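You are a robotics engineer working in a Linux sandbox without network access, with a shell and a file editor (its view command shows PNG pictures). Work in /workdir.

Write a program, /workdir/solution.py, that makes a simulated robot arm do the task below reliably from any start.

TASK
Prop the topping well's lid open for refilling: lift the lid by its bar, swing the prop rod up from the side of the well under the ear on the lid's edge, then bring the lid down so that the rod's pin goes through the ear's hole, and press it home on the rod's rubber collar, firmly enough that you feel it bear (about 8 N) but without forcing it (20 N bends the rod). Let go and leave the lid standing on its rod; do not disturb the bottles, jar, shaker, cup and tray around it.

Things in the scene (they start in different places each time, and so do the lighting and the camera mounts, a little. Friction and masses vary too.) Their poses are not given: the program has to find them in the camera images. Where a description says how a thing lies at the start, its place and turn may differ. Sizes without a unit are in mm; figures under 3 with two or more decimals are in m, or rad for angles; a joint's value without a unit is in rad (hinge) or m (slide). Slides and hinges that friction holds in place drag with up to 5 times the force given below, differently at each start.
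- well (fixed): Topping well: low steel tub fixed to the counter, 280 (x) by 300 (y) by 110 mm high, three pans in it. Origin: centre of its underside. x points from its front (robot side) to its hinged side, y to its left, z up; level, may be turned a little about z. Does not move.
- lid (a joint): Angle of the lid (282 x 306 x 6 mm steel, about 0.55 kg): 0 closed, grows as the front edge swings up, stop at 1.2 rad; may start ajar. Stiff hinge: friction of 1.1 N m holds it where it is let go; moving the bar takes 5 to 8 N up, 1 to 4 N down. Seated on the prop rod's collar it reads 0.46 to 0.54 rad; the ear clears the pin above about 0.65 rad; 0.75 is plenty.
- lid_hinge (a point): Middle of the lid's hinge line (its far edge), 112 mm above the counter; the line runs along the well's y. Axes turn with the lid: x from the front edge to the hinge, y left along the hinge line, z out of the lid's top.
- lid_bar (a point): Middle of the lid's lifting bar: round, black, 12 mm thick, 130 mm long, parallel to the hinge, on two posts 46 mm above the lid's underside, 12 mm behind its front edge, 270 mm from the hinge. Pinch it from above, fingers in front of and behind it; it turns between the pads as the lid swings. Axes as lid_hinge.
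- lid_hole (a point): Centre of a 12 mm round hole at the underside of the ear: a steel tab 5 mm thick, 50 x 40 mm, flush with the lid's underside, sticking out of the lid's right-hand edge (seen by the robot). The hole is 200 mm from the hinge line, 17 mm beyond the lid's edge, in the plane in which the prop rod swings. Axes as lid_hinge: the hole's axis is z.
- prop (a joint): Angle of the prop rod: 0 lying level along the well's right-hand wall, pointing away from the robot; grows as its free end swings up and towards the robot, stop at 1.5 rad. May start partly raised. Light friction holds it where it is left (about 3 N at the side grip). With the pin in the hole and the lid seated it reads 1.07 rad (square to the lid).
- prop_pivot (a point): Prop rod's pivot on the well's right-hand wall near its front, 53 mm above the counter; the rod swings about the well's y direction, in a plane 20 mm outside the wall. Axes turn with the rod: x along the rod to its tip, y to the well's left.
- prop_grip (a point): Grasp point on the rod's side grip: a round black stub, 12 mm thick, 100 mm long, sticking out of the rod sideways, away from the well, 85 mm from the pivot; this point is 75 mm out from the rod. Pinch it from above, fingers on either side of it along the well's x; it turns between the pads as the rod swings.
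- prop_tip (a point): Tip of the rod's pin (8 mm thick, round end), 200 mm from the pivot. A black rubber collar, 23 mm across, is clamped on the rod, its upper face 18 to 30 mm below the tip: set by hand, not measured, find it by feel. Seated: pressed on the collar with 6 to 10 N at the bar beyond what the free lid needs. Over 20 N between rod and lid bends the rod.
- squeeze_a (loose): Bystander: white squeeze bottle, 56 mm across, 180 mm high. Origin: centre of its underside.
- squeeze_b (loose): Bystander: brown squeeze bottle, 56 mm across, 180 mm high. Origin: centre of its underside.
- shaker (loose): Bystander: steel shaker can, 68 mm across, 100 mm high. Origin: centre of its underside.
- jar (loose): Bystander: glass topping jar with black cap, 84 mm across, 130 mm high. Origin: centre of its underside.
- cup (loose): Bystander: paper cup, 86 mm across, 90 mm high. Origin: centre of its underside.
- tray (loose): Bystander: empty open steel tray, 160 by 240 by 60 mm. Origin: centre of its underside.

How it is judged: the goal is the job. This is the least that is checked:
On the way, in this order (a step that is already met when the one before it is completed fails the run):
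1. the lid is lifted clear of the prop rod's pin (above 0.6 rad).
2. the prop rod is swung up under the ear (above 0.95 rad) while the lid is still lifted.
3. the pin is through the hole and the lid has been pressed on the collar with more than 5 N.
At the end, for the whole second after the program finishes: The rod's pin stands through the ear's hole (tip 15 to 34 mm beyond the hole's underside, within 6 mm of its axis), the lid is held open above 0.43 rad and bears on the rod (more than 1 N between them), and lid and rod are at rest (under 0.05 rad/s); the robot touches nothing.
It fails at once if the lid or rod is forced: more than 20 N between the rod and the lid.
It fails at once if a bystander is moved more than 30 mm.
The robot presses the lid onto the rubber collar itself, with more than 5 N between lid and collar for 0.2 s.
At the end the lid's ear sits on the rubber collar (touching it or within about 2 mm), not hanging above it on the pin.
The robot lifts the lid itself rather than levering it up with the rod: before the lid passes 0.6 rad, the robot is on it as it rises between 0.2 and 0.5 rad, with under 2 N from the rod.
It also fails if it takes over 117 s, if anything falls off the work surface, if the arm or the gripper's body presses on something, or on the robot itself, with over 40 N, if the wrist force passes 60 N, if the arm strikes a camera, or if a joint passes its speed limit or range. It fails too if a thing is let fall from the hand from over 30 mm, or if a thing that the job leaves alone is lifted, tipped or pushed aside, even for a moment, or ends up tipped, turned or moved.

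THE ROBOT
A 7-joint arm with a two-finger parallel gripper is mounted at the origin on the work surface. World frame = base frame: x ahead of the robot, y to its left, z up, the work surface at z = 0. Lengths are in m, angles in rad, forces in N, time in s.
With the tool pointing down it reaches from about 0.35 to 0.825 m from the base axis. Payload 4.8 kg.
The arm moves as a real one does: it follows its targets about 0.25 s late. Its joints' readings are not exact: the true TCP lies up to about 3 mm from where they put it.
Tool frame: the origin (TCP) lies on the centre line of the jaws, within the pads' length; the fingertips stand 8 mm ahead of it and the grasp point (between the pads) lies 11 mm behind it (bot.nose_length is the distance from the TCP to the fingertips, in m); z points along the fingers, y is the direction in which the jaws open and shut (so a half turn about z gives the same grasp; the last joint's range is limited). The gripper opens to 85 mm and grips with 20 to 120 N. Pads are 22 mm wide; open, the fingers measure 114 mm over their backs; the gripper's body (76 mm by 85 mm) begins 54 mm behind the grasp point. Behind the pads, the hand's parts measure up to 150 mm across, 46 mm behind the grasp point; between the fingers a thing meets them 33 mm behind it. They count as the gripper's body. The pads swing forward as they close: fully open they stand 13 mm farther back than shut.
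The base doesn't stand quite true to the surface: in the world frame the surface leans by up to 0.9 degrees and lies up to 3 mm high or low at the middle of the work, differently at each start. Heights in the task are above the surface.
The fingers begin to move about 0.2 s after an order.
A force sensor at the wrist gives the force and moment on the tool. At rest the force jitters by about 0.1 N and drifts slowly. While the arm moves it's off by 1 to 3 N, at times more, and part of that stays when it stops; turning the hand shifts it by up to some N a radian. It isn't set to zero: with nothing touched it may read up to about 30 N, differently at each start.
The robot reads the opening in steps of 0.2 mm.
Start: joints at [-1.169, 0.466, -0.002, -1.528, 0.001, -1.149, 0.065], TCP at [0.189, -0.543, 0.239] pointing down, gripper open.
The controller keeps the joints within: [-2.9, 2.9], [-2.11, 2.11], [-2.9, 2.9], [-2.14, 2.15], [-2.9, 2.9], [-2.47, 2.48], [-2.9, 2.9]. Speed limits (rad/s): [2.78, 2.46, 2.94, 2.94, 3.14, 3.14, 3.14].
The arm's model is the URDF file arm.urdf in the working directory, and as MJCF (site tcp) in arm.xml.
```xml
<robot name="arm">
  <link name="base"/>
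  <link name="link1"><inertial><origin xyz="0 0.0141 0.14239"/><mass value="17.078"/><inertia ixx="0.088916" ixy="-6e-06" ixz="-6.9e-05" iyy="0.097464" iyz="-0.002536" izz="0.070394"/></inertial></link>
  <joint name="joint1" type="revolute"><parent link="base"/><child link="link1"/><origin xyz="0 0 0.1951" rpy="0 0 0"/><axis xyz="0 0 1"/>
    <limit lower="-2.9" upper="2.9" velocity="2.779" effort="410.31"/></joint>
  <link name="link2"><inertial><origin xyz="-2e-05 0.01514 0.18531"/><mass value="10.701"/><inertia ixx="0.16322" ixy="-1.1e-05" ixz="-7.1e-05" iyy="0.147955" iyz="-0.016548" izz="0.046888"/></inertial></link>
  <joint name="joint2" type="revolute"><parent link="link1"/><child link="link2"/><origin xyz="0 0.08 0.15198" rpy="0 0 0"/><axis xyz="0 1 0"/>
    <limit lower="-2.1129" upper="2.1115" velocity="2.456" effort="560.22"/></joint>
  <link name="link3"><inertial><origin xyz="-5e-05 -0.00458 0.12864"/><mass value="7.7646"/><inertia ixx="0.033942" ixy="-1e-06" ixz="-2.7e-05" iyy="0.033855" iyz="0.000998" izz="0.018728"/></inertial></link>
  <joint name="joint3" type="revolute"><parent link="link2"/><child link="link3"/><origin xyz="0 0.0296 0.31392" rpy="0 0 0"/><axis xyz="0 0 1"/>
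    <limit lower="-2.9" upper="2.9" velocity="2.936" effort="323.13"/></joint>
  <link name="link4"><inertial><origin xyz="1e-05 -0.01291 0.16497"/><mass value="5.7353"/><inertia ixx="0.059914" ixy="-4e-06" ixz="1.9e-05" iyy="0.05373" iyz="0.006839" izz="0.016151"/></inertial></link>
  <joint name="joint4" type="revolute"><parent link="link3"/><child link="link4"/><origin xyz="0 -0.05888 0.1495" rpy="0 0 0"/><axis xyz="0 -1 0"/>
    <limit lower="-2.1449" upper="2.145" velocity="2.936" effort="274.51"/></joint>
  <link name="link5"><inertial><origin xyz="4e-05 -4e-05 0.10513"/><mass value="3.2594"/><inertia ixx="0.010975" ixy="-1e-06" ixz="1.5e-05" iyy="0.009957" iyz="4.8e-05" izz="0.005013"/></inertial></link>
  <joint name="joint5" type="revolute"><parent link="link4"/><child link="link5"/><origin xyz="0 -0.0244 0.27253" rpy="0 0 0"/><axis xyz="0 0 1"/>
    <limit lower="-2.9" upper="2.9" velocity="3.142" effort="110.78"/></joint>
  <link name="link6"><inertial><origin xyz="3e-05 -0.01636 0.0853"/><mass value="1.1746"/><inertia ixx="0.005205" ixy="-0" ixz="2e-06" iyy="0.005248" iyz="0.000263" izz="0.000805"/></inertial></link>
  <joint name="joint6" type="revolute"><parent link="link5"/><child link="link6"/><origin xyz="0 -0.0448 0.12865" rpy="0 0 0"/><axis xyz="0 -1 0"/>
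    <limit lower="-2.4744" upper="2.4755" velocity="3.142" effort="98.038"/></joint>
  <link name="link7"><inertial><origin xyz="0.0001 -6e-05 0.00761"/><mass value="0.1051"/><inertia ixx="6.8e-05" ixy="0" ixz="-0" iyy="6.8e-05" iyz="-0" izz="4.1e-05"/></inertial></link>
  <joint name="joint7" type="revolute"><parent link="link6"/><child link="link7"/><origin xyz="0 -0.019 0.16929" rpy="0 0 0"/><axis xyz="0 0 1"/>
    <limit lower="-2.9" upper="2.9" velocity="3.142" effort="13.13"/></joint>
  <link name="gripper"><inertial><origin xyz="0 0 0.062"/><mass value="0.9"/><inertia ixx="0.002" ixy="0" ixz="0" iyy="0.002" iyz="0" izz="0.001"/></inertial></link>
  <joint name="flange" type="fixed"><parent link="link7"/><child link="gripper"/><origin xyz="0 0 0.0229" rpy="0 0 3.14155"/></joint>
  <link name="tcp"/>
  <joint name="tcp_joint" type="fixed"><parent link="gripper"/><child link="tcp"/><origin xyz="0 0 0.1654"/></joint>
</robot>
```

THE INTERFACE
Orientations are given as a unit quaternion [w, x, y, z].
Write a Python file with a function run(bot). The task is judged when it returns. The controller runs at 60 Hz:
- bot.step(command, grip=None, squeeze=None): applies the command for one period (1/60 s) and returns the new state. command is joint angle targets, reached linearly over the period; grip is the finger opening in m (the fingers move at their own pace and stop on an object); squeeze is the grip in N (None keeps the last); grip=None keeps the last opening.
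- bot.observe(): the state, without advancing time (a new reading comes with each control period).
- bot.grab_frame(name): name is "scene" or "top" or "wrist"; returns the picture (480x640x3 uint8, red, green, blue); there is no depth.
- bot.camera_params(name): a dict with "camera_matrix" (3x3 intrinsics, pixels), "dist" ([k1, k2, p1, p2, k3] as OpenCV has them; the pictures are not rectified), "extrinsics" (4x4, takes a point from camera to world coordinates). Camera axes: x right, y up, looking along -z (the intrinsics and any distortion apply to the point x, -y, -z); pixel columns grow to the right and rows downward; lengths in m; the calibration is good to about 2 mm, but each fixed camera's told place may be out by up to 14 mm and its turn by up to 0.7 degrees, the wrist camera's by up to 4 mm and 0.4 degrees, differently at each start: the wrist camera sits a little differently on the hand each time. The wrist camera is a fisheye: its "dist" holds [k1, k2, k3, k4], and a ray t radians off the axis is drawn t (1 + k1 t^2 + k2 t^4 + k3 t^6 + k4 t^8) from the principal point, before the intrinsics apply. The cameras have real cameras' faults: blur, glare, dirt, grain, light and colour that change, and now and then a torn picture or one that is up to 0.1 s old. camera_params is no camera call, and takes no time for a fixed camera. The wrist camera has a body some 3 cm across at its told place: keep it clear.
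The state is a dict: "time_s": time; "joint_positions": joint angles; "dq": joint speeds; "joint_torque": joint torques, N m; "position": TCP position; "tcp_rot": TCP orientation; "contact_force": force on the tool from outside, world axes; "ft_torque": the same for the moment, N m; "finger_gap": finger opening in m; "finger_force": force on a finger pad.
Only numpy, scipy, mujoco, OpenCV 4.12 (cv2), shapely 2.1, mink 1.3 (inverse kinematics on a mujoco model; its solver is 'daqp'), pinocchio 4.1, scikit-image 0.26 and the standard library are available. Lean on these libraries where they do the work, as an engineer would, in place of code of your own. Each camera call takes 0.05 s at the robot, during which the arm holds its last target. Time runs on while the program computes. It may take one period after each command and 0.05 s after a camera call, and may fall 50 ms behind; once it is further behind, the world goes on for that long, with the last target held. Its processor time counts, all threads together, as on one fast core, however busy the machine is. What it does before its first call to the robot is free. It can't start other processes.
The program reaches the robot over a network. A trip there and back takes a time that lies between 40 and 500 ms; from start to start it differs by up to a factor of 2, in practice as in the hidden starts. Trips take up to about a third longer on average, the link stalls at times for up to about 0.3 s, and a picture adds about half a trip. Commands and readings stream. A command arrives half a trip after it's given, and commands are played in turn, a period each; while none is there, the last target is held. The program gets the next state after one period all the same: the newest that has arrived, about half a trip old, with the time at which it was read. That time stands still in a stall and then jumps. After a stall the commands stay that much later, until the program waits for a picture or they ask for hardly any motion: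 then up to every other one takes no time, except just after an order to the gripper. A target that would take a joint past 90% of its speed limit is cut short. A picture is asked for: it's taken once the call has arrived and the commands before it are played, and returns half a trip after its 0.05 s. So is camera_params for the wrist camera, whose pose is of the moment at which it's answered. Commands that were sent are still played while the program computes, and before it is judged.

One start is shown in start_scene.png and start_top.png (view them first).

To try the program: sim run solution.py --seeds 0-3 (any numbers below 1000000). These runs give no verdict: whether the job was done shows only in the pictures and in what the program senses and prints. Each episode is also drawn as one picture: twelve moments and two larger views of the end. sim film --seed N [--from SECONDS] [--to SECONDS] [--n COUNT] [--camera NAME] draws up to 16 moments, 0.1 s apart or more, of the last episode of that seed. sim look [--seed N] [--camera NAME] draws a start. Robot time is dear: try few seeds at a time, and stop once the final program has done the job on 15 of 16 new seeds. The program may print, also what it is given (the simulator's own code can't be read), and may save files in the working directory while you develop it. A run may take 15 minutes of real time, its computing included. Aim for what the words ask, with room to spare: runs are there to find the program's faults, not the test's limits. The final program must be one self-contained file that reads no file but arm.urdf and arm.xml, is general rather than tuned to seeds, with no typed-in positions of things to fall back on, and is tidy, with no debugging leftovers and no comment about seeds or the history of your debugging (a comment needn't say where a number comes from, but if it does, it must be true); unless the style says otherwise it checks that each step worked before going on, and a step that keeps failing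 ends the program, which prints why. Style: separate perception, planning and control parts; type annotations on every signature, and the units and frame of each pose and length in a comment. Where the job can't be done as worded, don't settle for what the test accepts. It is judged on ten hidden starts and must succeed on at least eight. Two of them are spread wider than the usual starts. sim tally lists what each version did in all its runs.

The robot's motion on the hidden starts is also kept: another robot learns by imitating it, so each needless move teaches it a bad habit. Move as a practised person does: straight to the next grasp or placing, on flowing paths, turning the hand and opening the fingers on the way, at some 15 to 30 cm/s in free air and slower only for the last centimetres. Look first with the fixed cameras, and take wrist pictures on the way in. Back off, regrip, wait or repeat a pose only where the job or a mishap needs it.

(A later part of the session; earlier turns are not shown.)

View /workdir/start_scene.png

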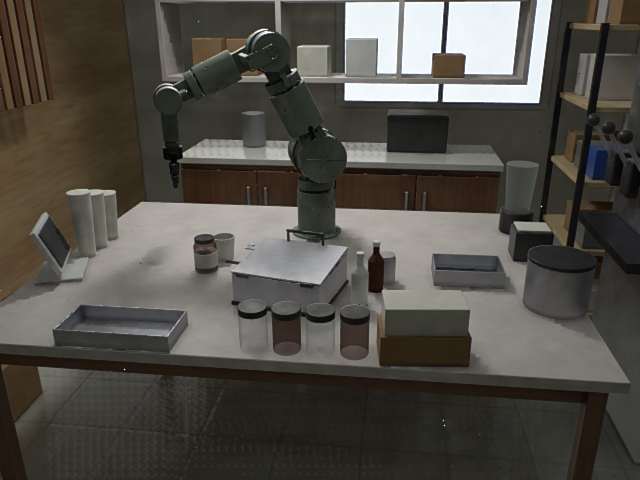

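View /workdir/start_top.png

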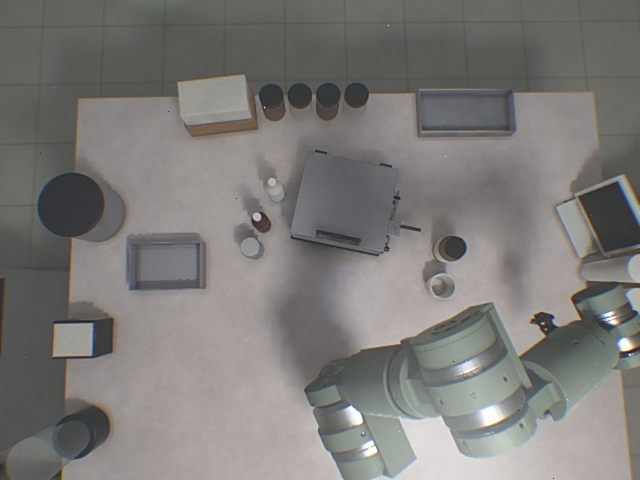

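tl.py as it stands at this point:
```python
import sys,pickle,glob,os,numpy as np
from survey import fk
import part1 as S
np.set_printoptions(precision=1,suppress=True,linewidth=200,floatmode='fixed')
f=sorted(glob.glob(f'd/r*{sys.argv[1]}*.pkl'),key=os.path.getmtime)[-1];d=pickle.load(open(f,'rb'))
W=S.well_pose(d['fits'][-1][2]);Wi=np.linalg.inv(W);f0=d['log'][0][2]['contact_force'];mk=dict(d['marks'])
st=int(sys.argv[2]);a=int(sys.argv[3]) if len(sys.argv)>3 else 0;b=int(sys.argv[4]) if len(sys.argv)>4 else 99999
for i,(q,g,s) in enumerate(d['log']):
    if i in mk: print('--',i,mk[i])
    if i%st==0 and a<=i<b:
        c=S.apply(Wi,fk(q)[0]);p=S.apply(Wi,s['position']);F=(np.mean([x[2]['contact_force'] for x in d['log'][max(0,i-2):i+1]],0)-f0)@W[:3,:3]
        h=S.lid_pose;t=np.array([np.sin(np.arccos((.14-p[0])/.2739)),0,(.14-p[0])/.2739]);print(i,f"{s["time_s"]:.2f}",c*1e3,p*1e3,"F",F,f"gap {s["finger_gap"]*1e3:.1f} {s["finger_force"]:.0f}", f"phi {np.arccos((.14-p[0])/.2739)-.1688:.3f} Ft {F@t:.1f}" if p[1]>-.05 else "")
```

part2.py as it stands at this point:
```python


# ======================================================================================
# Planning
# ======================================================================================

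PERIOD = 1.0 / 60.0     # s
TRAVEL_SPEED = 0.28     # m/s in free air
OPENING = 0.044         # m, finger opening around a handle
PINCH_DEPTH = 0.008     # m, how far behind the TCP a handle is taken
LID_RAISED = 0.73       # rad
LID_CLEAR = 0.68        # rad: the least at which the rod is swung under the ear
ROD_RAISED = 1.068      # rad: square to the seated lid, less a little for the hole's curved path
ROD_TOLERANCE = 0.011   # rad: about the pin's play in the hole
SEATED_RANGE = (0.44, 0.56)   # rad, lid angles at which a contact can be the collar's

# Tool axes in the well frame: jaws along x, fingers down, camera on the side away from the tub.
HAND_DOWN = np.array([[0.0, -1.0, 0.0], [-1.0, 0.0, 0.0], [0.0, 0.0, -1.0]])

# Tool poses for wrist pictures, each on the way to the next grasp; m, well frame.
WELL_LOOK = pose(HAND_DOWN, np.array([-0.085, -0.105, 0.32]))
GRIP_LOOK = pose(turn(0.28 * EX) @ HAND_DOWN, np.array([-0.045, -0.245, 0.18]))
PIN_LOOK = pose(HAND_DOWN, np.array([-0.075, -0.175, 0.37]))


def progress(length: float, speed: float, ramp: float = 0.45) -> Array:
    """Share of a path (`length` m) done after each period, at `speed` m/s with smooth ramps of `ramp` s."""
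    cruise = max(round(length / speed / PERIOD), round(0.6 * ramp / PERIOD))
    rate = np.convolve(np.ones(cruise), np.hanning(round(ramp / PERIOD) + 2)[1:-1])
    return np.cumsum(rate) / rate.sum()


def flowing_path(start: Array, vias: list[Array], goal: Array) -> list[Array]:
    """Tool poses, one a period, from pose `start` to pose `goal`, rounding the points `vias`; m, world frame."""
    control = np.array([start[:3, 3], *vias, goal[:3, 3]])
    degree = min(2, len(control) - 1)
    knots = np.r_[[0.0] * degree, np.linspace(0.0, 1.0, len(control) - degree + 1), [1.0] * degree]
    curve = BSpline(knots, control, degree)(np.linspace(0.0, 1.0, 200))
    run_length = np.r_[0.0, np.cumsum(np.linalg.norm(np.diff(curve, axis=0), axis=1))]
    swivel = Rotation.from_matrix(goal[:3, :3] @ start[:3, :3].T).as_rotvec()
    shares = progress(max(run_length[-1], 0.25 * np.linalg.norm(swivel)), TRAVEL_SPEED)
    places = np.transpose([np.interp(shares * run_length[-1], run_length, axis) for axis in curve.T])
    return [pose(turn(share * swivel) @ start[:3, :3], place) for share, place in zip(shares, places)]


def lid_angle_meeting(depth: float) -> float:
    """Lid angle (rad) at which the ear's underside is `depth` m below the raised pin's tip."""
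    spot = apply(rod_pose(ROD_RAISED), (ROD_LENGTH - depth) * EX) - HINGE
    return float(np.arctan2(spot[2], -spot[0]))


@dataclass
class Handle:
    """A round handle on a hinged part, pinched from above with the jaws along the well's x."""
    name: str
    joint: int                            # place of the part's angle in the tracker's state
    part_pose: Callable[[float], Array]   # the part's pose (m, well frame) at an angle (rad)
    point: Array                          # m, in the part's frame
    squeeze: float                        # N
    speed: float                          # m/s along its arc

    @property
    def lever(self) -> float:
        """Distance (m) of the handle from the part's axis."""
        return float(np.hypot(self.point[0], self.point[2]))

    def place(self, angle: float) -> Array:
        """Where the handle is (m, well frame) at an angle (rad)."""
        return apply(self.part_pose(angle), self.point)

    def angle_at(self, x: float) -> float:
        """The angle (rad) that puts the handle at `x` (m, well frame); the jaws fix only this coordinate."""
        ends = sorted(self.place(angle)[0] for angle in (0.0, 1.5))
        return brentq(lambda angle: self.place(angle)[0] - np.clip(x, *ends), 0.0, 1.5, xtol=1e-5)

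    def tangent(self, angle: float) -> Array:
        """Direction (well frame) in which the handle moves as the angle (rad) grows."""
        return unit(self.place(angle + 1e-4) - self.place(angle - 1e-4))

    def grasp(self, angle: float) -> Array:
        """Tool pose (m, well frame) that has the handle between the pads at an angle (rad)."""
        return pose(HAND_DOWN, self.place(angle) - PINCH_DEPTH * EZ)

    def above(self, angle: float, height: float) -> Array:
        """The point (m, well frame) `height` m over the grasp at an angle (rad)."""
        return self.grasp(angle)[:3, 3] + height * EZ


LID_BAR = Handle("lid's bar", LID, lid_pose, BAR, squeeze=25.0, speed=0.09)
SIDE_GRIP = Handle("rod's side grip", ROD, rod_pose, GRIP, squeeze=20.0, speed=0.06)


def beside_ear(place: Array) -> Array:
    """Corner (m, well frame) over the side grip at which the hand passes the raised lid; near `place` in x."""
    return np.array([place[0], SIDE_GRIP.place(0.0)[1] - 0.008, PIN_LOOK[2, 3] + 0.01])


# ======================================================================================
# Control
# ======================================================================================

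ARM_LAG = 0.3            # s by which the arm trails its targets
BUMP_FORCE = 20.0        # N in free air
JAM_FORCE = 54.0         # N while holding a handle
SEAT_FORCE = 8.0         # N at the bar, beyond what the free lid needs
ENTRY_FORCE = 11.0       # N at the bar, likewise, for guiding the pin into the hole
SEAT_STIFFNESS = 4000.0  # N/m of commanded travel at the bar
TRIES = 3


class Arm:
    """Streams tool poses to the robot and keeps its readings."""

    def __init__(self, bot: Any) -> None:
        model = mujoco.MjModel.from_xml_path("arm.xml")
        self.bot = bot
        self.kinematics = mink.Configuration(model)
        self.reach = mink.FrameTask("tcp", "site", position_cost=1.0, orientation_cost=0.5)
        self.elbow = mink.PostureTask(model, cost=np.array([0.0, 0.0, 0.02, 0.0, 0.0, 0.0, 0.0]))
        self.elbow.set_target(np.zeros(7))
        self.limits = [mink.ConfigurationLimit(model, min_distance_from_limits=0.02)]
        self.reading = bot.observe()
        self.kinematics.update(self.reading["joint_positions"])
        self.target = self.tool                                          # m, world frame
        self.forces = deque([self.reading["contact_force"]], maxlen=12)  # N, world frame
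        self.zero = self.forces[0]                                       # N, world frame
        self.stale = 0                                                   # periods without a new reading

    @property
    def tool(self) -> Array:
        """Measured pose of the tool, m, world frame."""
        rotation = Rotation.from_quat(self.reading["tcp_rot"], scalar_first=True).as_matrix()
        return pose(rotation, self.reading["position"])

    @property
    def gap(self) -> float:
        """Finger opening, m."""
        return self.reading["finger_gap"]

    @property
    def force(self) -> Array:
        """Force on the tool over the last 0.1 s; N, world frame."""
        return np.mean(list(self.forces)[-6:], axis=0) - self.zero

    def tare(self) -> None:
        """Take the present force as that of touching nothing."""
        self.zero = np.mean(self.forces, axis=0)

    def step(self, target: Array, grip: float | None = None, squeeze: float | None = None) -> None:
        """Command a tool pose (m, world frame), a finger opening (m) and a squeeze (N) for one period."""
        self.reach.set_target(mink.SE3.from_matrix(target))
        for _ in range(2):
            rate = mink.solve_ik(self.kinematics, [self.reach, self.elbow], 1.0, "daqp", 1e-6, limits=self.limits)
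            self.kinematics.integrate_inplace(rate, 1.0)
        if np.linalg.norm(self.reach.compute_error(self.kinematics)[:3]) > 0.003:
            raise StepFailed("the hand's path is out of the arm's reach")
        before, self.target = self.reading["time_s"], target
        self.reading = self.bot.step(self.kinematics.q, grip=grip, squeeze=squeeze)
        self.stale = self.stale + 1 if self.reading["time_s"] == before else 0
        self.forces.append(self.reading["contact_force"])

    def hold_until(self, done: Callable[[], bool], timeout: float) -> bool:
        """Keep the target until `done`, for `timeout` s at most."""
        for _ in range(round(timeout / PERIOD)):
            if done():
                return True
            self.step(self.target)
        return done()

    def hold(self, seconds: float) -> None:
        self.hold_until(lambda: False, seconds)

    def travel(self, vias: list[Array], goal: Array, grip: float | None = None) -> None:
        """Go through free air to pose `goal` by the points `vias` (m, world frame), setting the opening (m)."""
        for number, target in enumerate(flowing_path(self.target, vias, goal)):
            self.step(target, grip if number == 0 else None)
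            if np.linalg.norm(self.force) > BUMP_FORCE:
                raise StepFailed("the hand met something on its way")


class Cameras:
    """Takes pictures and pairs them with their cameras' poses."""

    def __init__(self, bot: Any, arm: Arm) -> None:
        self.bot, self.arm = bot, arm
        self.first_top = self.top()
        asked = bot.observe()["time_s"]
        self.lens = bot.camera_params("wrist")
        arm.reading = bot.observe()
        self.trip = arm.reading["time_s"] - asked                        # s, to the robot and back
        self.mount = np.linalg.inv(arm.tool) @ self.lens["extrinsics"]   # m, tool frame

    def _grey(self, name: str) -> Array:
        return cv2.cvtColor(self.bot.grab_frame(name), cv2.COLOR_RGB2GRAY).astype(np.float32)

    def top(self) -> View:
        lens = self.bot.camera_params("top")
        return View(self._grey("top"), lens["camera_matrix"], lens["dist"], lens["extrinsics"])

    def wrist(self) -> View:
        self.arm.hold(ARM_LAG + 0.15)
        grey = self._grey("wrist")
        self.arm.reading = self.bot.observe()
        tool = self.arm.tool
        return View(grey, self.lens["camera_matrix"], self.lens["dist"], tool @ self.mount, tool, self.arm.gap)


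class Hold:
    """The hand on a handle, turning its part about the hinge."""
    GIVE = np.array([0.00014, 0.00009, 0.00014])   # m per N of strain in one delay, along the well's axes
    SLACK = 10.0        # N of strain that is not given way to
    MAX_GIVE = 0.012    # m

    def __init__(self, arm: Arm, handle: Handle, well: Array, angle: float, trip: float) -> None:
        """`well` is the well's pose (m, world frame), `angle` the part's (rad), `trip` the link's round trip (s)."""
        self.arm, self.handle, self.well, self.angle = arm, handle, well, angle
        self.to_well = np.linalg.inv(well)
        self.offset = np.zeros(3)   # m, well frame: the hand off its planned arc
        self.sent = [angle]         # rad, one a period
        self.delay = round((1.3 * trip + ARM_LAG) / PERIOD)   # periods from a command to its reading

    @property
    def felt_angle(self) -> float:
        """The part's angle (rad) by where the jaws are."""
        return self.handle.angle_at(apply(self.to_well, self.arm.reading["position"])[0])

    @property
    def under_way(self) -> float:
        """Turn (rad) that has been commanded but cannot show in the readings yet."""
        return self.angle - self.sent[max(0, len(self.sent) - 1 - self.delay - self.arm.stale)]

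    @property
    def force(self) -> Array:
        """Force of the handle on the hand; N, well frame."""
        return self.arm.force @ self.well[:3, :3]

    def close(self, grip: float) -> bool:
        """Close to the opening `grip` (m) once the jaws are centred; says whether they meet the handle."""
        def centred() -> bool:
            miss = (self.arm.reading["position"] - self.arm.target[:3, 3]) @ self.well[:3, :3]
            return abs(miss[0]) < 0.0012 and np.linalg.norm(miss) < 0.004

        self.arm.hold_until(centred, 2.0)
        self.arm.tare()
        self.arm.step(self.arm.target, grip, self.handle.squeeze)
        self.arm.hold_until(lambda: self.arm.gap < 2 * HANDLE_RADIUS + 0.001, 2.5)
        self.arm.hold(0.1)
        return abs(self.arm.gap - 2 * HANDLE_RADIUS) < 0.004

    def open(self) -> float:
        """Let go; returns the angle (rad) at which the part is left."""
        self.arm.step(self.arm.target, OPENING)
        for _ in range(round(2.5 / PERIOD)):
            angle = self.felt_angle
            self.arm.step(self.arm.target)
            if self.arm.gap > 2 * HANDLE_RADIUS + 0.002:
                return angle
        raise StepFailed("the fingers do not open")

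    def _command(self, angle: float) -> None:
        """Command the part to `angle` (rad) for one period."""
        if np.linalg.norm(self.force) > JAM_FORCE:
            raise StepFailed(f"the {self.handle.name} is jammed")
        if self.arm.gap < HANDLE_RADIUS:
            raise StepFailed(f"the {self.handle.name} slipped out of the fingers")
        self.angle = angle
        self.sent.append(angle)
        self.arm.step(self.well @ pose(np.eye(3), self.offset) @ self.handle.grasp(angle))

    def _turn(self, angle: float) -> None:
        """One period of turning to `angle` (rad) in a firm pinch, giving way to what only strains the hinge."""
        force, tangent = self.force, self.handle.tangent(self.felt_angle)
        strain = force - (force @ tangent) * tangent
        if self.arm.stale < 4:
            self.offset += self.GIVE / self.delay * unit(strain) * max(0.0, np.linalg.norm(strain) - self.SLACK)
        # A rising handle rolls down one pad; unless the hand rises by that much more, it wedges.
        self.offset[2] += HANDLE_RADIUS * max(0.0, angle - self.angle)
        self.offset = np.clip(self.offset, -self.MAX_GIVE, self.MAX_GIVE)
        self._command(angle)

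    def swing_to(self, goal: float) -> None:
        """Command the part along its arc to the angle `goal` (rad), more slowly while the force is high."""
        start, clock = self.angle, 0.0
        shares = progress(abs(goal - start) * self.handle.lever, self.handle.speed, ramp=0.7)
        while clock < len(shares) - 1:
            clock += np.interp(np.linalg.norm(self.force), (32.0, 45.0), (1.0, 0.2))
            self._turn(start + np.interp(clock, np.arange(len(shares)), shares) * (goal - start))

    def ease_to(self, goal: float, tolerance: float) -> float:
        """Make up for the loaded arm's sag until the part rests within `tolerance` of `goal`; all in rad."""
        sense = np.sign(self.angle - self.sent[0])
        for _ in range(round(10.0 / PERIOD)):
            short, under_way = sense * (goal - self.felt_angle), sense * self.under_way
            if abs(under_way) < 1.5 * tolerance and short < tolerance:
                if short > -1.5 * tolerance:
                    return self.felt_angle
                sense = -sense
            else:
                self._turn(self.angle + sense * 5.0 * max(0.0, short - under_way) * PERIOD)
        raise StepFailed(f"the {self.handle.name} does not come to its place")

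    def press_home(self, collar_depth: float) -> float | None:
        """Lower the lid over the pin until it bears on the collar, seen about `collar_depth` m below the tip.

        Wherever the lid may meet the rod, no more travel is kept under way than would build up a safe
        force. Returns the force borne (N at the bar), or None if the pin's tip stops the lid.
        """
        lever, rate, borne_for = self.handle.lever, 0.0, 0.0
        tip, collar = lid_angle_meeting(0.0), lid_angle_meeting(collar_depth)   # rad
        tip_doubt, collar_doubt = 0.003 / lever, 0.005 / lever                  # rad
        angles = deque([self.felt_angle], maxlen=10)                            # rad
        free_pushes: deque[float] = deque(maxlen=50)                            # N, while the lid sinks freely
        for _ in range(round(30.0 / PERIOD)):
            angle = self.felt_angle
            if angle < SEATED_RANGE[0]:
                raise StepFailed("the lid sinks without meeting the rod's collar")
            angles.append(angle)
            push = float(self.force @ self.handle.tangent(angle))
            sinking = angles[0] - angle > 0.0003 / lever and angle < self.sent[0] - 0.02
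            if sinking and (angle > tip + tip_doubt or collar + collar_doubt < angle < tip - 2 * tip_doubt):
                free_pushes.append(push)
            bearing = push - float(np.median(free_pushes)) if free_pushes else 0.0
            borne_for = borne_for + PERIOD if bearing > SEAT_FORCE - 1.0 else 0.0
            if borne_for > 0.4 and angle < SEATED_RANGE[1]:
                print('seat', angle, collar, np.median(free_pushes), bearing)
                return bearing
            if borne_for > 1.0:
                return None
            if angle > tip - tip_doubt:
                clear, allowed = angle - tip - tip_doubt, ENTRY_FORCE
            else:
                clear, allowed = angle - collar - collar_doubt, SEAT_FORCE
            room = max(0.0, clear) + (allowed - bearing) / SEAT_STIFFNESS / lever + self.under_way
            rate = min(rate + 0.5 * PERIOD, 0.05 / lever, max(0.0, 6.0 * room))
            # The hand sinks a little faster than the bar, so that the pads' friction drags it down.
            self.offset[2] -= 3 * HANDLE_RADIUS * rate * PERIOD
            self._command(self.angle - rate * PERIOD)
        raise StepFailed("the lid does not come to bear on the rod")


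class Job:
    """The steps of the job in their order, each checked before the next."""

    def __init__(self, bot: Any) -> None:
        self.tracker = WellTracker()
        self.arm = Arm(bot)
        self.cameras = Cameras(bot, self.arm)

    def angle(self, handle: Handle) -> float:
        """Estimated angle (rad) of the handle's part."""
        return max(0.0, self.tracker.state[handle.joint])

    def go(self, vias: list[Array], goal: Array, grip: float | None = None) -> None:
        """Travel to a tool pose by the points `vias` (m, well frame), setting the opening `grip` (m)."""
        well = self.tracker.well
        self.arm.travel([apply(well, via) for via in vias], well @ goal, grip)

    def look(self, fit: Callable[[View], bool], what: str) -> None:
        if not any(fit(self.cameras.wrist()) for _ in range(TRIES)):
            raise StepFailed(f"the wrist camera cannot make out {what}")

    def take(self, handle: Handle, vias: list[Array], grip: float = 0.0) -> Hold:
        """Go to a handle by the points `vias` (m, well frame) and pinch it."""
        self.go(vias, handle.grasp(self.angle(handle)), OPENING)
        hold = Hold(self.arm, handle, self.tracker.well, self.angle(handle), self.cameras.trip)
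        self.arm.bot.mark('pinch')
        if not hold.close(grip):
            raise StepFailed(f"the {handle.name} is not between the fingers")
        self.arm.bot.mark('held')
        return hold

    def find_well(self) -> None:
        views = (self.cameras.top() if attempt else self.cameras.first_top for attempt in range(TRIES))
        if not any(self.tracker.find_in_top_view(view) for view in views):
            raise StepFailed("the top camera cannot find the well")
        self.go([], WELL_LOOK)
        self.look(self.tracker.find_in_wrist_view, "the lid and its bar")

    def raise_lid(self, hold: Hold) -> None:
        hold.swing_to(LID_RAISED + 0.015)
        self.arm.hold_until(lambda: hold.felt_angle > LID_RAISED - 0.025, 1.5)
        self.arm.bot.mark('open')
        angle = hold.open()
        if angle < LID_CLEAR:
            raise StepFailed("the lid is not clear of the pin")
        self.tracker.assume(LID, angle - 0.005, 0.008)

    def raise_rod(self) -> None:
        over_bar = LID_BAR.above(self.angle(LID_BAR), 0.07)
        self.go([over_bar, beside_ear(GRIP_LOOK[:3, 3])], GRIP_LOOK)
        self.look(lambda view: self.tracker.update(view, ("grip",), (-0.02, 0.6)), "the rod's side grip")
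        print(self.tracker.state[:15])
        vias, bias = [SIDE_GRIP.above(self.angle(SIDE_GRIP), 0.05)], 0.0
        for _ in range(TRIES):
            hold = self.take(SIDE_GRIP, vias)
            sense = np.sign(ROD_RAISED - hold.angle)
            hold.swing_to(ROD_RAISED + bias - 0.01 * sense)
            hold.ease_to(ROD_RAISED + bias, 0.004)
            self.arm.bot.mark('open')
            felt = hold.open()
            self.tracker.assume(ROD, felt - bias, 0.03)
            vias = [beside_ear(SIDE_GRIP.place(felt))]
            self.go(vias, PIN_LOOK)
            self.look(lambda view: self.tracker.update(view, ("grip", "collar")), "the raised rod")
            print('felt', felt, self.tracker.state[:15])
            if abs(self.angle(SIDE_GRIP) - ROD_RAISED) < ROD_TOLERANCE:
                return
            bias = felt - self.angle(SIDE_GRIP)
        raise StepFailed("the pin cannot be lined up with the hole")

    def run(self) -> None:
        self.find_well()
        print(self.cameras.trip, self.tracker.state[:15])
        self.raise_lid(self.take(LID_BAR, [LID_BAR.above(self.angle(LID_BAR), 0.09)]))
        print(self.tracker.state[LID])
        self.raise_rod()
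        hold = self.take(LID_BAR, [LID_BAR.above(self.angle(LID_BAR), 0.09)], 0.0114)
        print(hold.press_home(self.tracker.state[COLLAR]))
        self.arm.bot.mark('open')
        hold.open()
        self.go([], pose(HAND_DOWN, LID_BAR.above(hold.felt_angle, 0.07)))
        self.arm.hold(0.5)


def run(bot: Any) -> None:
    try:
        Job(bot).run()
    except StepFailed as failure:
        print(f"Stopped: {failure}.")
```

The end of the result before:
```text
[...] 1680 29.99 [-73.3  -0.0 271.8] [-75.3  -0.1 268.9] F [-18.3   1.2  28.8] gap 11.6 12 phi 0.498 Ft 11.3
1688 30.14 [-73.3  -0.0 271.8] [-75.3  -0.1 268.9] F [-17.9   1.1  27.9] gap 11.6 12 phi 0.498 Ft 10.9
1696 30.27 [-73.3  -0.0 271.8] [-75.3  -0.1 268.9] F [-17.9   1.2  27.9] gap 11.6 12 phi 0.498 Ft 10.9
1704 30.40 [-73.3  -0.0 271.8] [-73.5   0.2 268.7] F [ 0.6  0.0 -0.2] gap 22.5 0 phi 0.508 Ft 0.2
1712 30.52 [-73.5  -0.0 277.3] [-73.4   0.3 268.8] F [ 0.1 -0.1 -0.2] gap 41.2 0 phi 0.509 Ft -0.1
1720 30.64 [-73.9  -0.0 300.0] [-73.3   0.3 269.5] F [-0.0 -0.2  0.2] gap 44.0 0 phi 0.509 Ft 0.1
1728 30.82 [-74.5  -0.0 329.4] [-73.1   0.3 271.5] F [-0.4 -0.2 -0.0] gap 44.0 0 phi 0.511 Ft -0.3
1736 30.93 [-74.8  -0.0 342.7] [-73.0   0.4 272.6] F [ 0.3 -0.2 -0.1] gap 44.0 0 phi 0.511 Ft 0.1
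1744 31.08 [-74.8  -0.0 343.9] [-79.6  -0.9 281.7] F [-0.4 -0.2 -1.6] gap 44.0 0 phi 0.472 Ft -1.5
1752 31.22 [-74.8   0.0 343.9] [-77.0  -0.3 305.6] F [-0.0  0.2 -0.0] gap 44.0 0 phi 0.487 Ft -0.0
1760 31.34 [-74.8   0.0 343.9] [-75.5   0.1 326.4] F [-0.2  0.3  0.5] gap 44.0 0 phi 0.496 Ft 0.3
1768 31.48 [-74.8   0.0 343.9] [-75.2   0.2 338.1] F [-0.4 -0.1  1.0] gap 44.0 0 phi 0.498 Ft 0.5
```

```bash
cd /workdir; python - <<'E'
s=open('part2.py').read()
a=s.index("    def press_home");b=s.index("class Job:")
s=s[:a]+'''    def press_home(self, collar_depth: float) -> float | None:
        """Lower the lid over the pin until it bears on the collar, seen about `collar_depth` m below the tip.

        Wherever the lid may meet the rod the hand creeps, so slowly that the travel under way cannot
        build up more than the allowed force. Returns the force borne (N at the bar), or None if the
        pin's tip stops the lid.
        """
        lever, rate, borne_for = self.handle.lever, 0.0, 0.0
        stiffness = SEAT_STIFFNESS * lever                                      # N/rad
        tip, collar = lid_angle_meeting(0.0), lid_angle_meeting(collar_depth)   # rad
        tip_doubt, collar_doubt = 0.003 / lever, 0.005 / lever                  # rad
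        angles = deque([self.felt_angle], maxlen=10)                            # rad
        free_pushes: deque[float] = deque(maxlen=50)                            # N, while the lid sinks freely
        for _ in range(round(30.0 / PERIOD)):
            angle = self.felt_angle
            if angle < SEATED_RANGE[0]:
                raise StepFailed("the lid sinks without meeting the rod's collar")
            angles.append(angle)
            push = float(self.force @ self.handle.tangent(angle))
            sinking = angles[0] - angle > 0.0003 / lever and angle < self.sent[0] - 0.03
            if sinking and (angle > tip + tip_doubt or collar + collar_doubt < angle < tip - 2 * tip_doubt):
                free_pushes.append(push)
            free = float(np.median(free_pushes)) if free_pushes else push
            bearing = push - free
            borne_for = borne_for + PERIOD if bearing > SEAT_FORCE - 1.0 else 0.0
            if borne_for > 0.3 and angle < SEATED_RANGE[1]:
                print('seat', angle, collar, free, bearing)
                return bearing
            if borne_for > 1.0:
                return None
            if angle > tip - tip_doubt:
                slow_from, allowed = tip + tip_doubt, ENTRY_FORCE
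            else:
                slow_from, allowed = collar + collar_doubt, SEAT_FORCE
            heading_for = self.angle + self.play_angle + 0.5 * max(free, 0.0) / stiffness
            creep = (allowed - TOUCH_FORCE) / stiffness / (self.delay * PERIOD)
            rate = min(rate + 0.5 * PERIOD, 0.06 / lever, creep + 5.0 * max(0.0, heading_for - slow_from))
            if angle < slow_from + 0.01 and (bearing > TOUCH_FORCE or self.arm.stale > 6):
                rate = min(rate, 6.0 * max(0.0, (allowed - bearing) / stiffness + self.under_way))
            # The hand sinks a little faster than the bar, so that the pad's friction drags it down.
            self.offset[2] -= 2 * HANDLE_RADIUS * rate * PERIOD
            self._command(self.angle - rate * PERIOD)
        raise StepFailed("the lid does not come to bear on the rod")


'''+s[b:]
s=s.replace('''        """The part's angle (rad) by where the jaws are."""
        return self.handle.angle_at(apply(self.to_well, self.arm.reading["position"])[0])
''','''        """The part's angle (rad) by where the jaws are."""
        return self.handle.angle_at(apply(self.to_well, self.arm.reading["position"])[0] + self.play)

    @property
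    def play_angle(self) -> float:
        """Angle (rad) by which the part trails the hand in a loose hold."""
        return self.play / self.handle.lever / abs(self.handle.tangent(self.angle)[0])
''')
s=s.replace("        self.sent = [angle]  ","        self.play = 0.0             # m, well x: a loosely held handle off the jaws' centre\n        self.sent = [angle]  ")
s=s.replace('''        self.arm.hold_until(lambda: self.arm.gap < 2 * HANDLE_RADIUS + 0.001, 2.5)
        self.arm.hold(0.1)
        return abs(self.arm.gap - 2 * HANDLE_RADIUS) < 0.004''','''        width = max(grip, 2 * HANDLE_RADIUS)
        self.play = width / 2 - HANDLE_RADIUS
        self.arm.hold_until(lambda: self.arm.gap < width + 0.001, 2.5)
        self.arm.hold(0.1)
        return abs(self.arm.gap - width) < 0.004''')
s=s.replace("if self.arm.gap > 2 * HANDLE_RADIUS + 0.002:","if self.arm.gap > 2 * (HANDLE_RADIUS + self.play) + 0.002:")
s=s.replace("SEAT_STIFFNESS = 4000.0","TOUCH_FORCE = 1.5        # N at the bar, likewise: the least that counts as meeting the rod\nSEAT_STIFFNESS = 5000.0").replace("0.0114)","0.017)")
open('part2.py','w').write(s)
E
cat part1.py part2.py devwrap.py > dev.py; sim run dev.py --seeds 1;  python tl.py 344499 8 1290
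```

```text
seed 1: ran (35.18 s, 0.33 s of it while the program computed)
  peaks (forces smoothed over 0.04 s; joint_speed as a share of its limit): {'wrist_N': 34.49, 'joint_speed': 0.26}
  printed:
    0.21660000000000001 [ 0.5502  0.1949 -0.0033 -0.0073  0.0058  0.2228  0.0208  0.2254  0.0239  0.0016 -0.0005  0.0009 -0.0028 -0.0023  0.0006]
    0.7288961232657046
    [ 0.5493  0.1946 -0.0031 -0.0066  0.01    0.2233  0.7289  0.234   0.0242  0.0012 -0.0009  0.0013 -0.0029 -0.0022  0.0006]
    felt 1.0687043345568346 [ 0.549   0.1949 -0.0023 -0.0019  0.0131  0.2239  0.7314  1.0667  0.0244  0.001  -0.0007  0.0015 -0.0029 -0.0022  0.0006]
    seat 0.49666374034883415 0.4956607614135624 2.841506836369452 8.33384988700275
    8.33384988700275
    log 344499_18706
seed 1 drawn, picture: /workdir/pics/film_8_1.png
1 run
-- 272 pinch
-- 347 held
-- 529 open
-- 752 pinch
-- 830 held
-- 1032 open
-- 1246 pinch
1296 23.65 [-30.2   0.0 318.6] [-30.0  -0.3 320.1] F [-0.4 -0.2 -0.0] gap 44.0 0 phi 0.732 Ft -0.3
1304 23.78 [-30.2   0.0 318.6] [-30.1  -0.1 319.3] F [-0.1 -0.1 -0.2] gap 33.3 0 phi 0.732 Ft -0.2
1312 23.88 [-30.2   0.0 318.6] [-30.2  -0.0 318.7] F [-0.1 -0.2 -0.1] gap 18.3 0 phi 0.732 Ft -0.1
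-- 1320 held
1320 24.02 [-30.2   0.0 318.6] [-30.2  -0.0 318.4] F [-0.0 -0.1 -0.1] gap 17.1 0 phi 0.731 Ft -0.1
1328 24.18 [-31.5   0.0 317.4] [-30.2   0.0 318.4] F [-0.1 -0.0 -0.2] gap 17.1 0 phi 0.731 Ft -0.2
1336 24.30 [-34.7   0.0 314.7] [-30.2   0.0 318.4] F [-0.1 -0.2  0.0] gap 17.1 0 phi 0.731 Ft -0.1
1344 24.40 [-39.7  -0.0 310.1] [-30.2   0.0 318.3] F [ 0.1 -0.2 -0.2] gap 17.1 0 phi 0.731 Ft -0.0
1352 24.56 [-45.7  -0.0 304.5] [-30.8   0.0 317.1] F [ 0.1 -0.2 -0.2] gap 17.1 0 phi 0.728 Ft -0.1
1360 24.70 [-50.0   0.0 300.1] [-32.9   0.0 313.6] F [ 0.1  0.3 -0.0] gap 17.1 0 phi 0.719 Ft 0.1
1368 24.84 [-52.2   0.0 297.8] [-36.4   0.0 309.8] F [2.0 0.1 1.0] gap 17.1 1 phi 0.702 Ft 2.2
1376 24.98 [-53.4   0.0 296.6] [-40.9   0.1 306.6] F [ 14.2  -2.2 -14.0] gap 17.1 8 phi 0.680 Ft 1.4
1384 25.12 [-53.9   0.0 296.0] [-45.5   0.1 302.8] F [ 19.6  -1.8 -19.3] gap 17.1 10 phi 0.658 Ft 1.3
1392 25.24 [-54.2   0.0 295.7] [-49.0   0.1 299.6] F [ 17.2  -0.8 -15.9] gap 17.1 8 phi 0.640 Ft 1.4
1400 25.38 [-54.6   0.0 295.3] [-51.5   0.0 297.2] F [ 13.9  -0.3 -12.3] gap 17.1 7 phi 0.628 Ft 1.3
1408 25.52 [-54.9   0.0 295.0] [-52.8   0.0 296.0] F [ 12.6  -0.3 -10.9] gap 17.1 6 phi 0.621 Ft 1.2
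1416 25.62 [-55.2   0.0 294.7] [-53.4   0.0 295.4] F [12.1  0.0 -9.9] gap 17.1 6 phi 0.618 Ft 1.6
1424 25.77 [-55.5   0.0 294.4] [-54.0   0.0 294.8] F [11.2  0.0 -8.8] gap 17.1 6 phi 0.615 Ft 1.7
1432 25.92 [-55.8   0.0 294.0] [-54.4   0.0 294.4] F [10.8  0.2 -8.3] gap 17.1 5 phi 0.613 Ft 1.7
1440 26.01 [-56.1   0.0 293.7] [-54.6   0.0 294.2] F [10.5  0.2 -7.9] gap 17.1 5 phi 0.612 Ft 1.7
1448 26.12 [-56.4   0.0 293.4] [-54.9   0.0 293.9] F [10.4  0.1 -7.7] gap 17.1 5 phi 0.610 Ft 1.8
1456 26.31 [-56.7   0.0 293.0] [-55.4   0.0 293.5] F [10.1 -0.0 -7.5] gap 17.1 5 phi 0.608 Ft 1.8
1464 26.43 [-57.0   0.0 292.7] [-55.7   0.0 293.2] F [ 9.5  0.1 -7.3] gap 17.1 5 phi 0.606 Ft 1.5
1472 26.57 [-57.3   0.0 292.4] [-56.0   0.0 292.9] F [ 9.3  0.1 -7.0] gap 17.1 5 phi 0.605 Ft 1.5
1480 26.71 [-57.6   0.0 292.0] [-56.3   0.0 292.5] F [ 8.9  0.2 -6.3] gap 17.1 5 phi 0.603 Ft 1.7
1488 26.80 [-57.9   0.0 291.7] [-56.5   0.0 292.3] F [ 8.7  0.1 -6.2] gap 17.1 5 phi 0.602 Ft 1.6
1496 26.95 [-58.1   0.0 291.4] [-56.9   0.0 291.9] F [ 8.8  0.4 -5.7] gap 17.1 4 phi 0.600 Ft 2.0
1504 27.09 [-58.4   0.0 291.1] [-57.2   0.0 291.6] F [ 8.6  0.4 -5.9] gap 17.1 4 phi 0.598 Ft 1.7
1512 27.25 [-58.7   0.0 290.8] [-57.5   0.0 291.3] F [ 8.5  0.3 -5.6] gap 17.1 4 phi 0.597 Ft 1.8
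1520 27.35 [-59.0   0.0 290.4] [-57.7   0.0 291.1] F [ 8.2  0.4 -5.3] gap 17.1 4 phi 0.596 Ft 1.8
1528 27.49 [-59.3   0.0 290.1] [-58.0   0.0 290.8] F [ 7.8  0.6 -5.2] gap 17.1 4 phi 0.594 Ft 1.6
1536 27.63 [-60.2   0.0 289.1] [-58.3   0.0 290.5] F [ 7.8  0.5 -4.9] gap 17.1 4 phi 0.592 Ft 1.9
1544 27.78 [-62.6   0.0 286.3] [-58.7   0.0 290.1] F [ 7.4  0.6 -4.7] gap 17.1 4 phi 0.590 Ft 1.7
1552 27.89 [-66.7   0.0 281.5] [-59.0   0.0 289.9] F [ 7.3  0.6 -4.5] gap 17.1 4 phi 0.589 Ft 1.7
1560 28.02 [-71.0   0.0 276.1] [-59.3   0.0 289.5] F [ 6.9  0.7 -3.7] gap 17.1 3 phi 0.587 Ft 2.0
1568 28.18 [-73.2   0.0 273.2] [-60.4   0.0 288.3] F [ 4.4  0.7 -1.0] gap 17.1 2 phi 0.581 Ft 2.2
1576 28.31 [-74.3   0.0 271.8] [-62.7  -0.0 285.8] F [2.1 0.6 1.0] gap 17.1 1 phi 0.569 Ft 2.1
1584 28.43 [-74.9   0.0 271.0] [-66.1  -0.1 282.0] F [1.4 0.1 1.1] gap 17.1 1 phi 0.550 Ft 1.8
1592 28.57 [-75.2   0.0 270.6] [-70.0  -0.1 277.8] F [2.3 1.0 0.9] gap 17.1 1 phi 0.528 Ft 2.1
1600 28.69 [-75.4   0.0 270.4] [-72.5   0.1 275.0] F [ 1.6 -1.4  0.8] gap 17.1 1 phi 0.514 Ft 1.7
1608 28.84 [-75.6   0.0 270.2] [-73.9   0.1 272.6] F [ 1.5 -0.2  1.4] gap 17.1 1 phi 0.506 Ft 2.0
1616 28.95 [-75.7   0.0 269.9] [-74.5   0.1 271.5] F [ 1.4 -0.1  1.4] gap 17.1 1 phi 0.502 Ft 2.0
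1624 29.11 [-75.9   0.0 269.7] [-75.0   0.1 270.7] F [ 1.5 -0.3  1.4] gap 17.1 1 phi 0.499 Ft 2.0
1632 29.24 [-76.1   0.0 269.4] [-75.3   0.1 270.5] F [ 1.7 -0.2  1.0] gap 17.1 1 phi 0.498 Ft 1.8
1640 29.37 [-76.3   0.0 269.2] [-75.4   0.1 270.3] F [ 1.9 -0.6  0.8] gap 17.1 1 phi 0.497 Ft 1.8
1648 29.51 [-76.5   0.0 268.9] [-75.7   0.1 270.0] F [ 1.8 -0.6  0.9] gap 17.1 1 phi 0.495 Ft 1.8
1656 29.64 [-76.6   0.0 268.7] [-75.9   0.1 269.7] F [ 1.7 -0.7  1.2] gap 17.1 1 phi 0.494 Ft 2.0
1664 29.74 [-76.8   0.0 268.4] [-76.1   0.1 269.5] F [ 1.6 -0.7  1.3] gap 17.1 1 phi 0.493 Ft 2.0
1672 29.89 [-77.0   0.0 268.2] [-76.3   0.1 269.2] F [ 1.4 -0.8  1.5] gap 17.1 1 phi 0.492 Ft 2.0
1680 30.02 [-77.2   0.0 267.9] [-76.4   0.1 269.0] F [ 1.4 -0.5  1.5] gap 17.1 1 phi 0.491 Ft 2.0
1688 30.18 [-77.4   0.0 267.7] [-76.7   0.2 268.7] F [ 1.1 -0.4  1.3] gap 17.1 1 phi 0.490 Ft 1.7
1696 30.29 [-77.6   0.0 267.4] [-76.8   0.2 268.5] F [ 1.4 -0.4  1.5] gap 17.1 1 phi 0.489 Ft 2.0
1704 30.43 [-77.7   0.0 267.2] [-77.0   0.2 268.2] F [ 1.5 -0.1  1.3] gap 17.1 1 phi 0.487 Ft 1.9
1712 30.57 [-77.9   0.0 266.9] [-77.2   0.2 267.9] F [ 1.5 -0.1  1.4] gap 17.1 1 phi 0.486 Ft 2.0
1720 30.68 [-78.1   0.0 266.7] [-77.3   0.2 267.8] F [ 1.4 -0.0  1.4] gap 17.1 1 phi 0.486 Ft 2.0
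1728 30.85 [-78.3   0.0 266.4] [-77.6   0.1 267.4] F [ 1.3 -0.1  1.4] gap 17.1 1 phi 0.484 Ft 1.9
1736 30.97 [-78.5   0.0 266.2] [-77.7   0.1 267.2] F [ 1.5 -0.0  1.2] gap 17.1 1 phi 0.483 Ft 1.9
1744 31.12 [-78.6   0.0 265.9] [-77.8   0.2 267.0] F [ 2.3 -0.2  2.1] gap 17.1 1 phi 0.483 Ft 3.0
1752 31.25 [-78.8  -0.0 265.7] [-77.8   0.2 266.8] F [ 3.2 -0.2  3.3] gap 17.1 2 phi 0.482 Ft 4.5
1760 31.37 [-78.8  -0.0 265.7] [-77.9   0.2 266.7] F [ 4.3 -0.4  4.6] gap 17.1 2 phi 0.482 Ft 6.3
1768 31.51 [-78.8  -0.0 265.7] [-77.9   0.2 266.5] F [ 5.6 -0.6  5.8] gap 17.1 3 phi 0.482 Ft 8.0
1776 31.62 [-78.8   0.0 265.7] [-77.9   0.2 266.4] F [ 6.3 -1.0  6.5] gap 17.1 3 phi 0.482 Ft 9.0
1784 31.78 [-78.8   0.0 265.7] [-78.0   0.2 266.3] F [ 6.8 -0.9  7.6] gap 17.1 3 phi 0.482 Ft 10.2
1792 31.89 [-78.8  -0.0 265.7] [-78.0   0.2 266.3] F [ 6.7 -0.9  7.8] gap 17.1 3 phi 0.482 Ft 10.3
-- 1797 open
1800 32.04 [-78.8  -0.0 265.7] [-78.0   0.2 266.3] F [ 6.9 -0.9  7.4] gap 17.1 4 phi 0.482 Ft 10.1
1808 32.18 [-78.8  -0.0 265.7] [-78.0   0.2 266.3] F [ 6.9 -0.8  8.0] gap 17.1 4 phi 0.482 Ft 10.5
1816 32.31 [-78.8   0.0 265.7] [-78.0   0.2 266.3] F [ 6.9 -0.9  8.0] gap 17.1 4 phi 0.482 Ft 10.5
1824 32.44 [-78.8  -0.0 265.7] [-78.2   0.2 266.1] F [ 2.1 -0.2  2.3] gap 20.6 0 phi 0.480 Ft 3.1
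1832 32.58 [-78.7  -0.0 267.7] [-79.0   0.1 265.5] F [-0.1 -0.2  0.0] gap 40.3 0 phi 0.475 Ft -0.0
1840 32.71 [-78.1  -0.0 283.4] [-79.0   0.0 265.5] F [-0.4 -0.1 -0.1] gap 44.0 0 phi 0.475 Ft -0.3
1848 32.85 [-76.8  -0.0 314.4] [-79.0   0.0 265.5] F [-0.4 -0.1 -0.1] gap 44.0 0 phi 0.475 Ft -0.3
1856 32.94 [-75.9  -0.0 337.3] [-79.0   0.0 265.5] F [-0.1 -0.1  0.1] gap 44.0 0 phi 0.475 Ft 0.0
1864 33.11 [-75.7  -0.0 342.7] [-84.1  -1.0 268.8] F [-1.2 -0.6 -1.4] gap 44.0 0 phi 0.444 Ft -1.8
1872 33.23 [-75.7   0.0 342.8] [-82.2  -0.5 287.3] F [-0.4 -0.6  0.0] gap 44.0 0 phi 0.456 Ft -0.2
1880 33.38 [-75.7   0.0 342.8] [-78.2   0.5 316.4] F [-0.6 -0.0 -0.1] gap 44.0 0 phi 0.480 Ft -0.5
1888 33.45 [-75.7   0.0 342.8] [-77.2   0.7 326.2] F [-0.0  0.3  0.8] gap 44.0 0 phi 0.486 Ft 0.6
1896 33.63 [-75.7   0.0 342.8] [-76.4   1.0 338.6] F [ 0.0 -0.3  0.3] gap 44.0 0 phi 0.491 Ft 0.3
```

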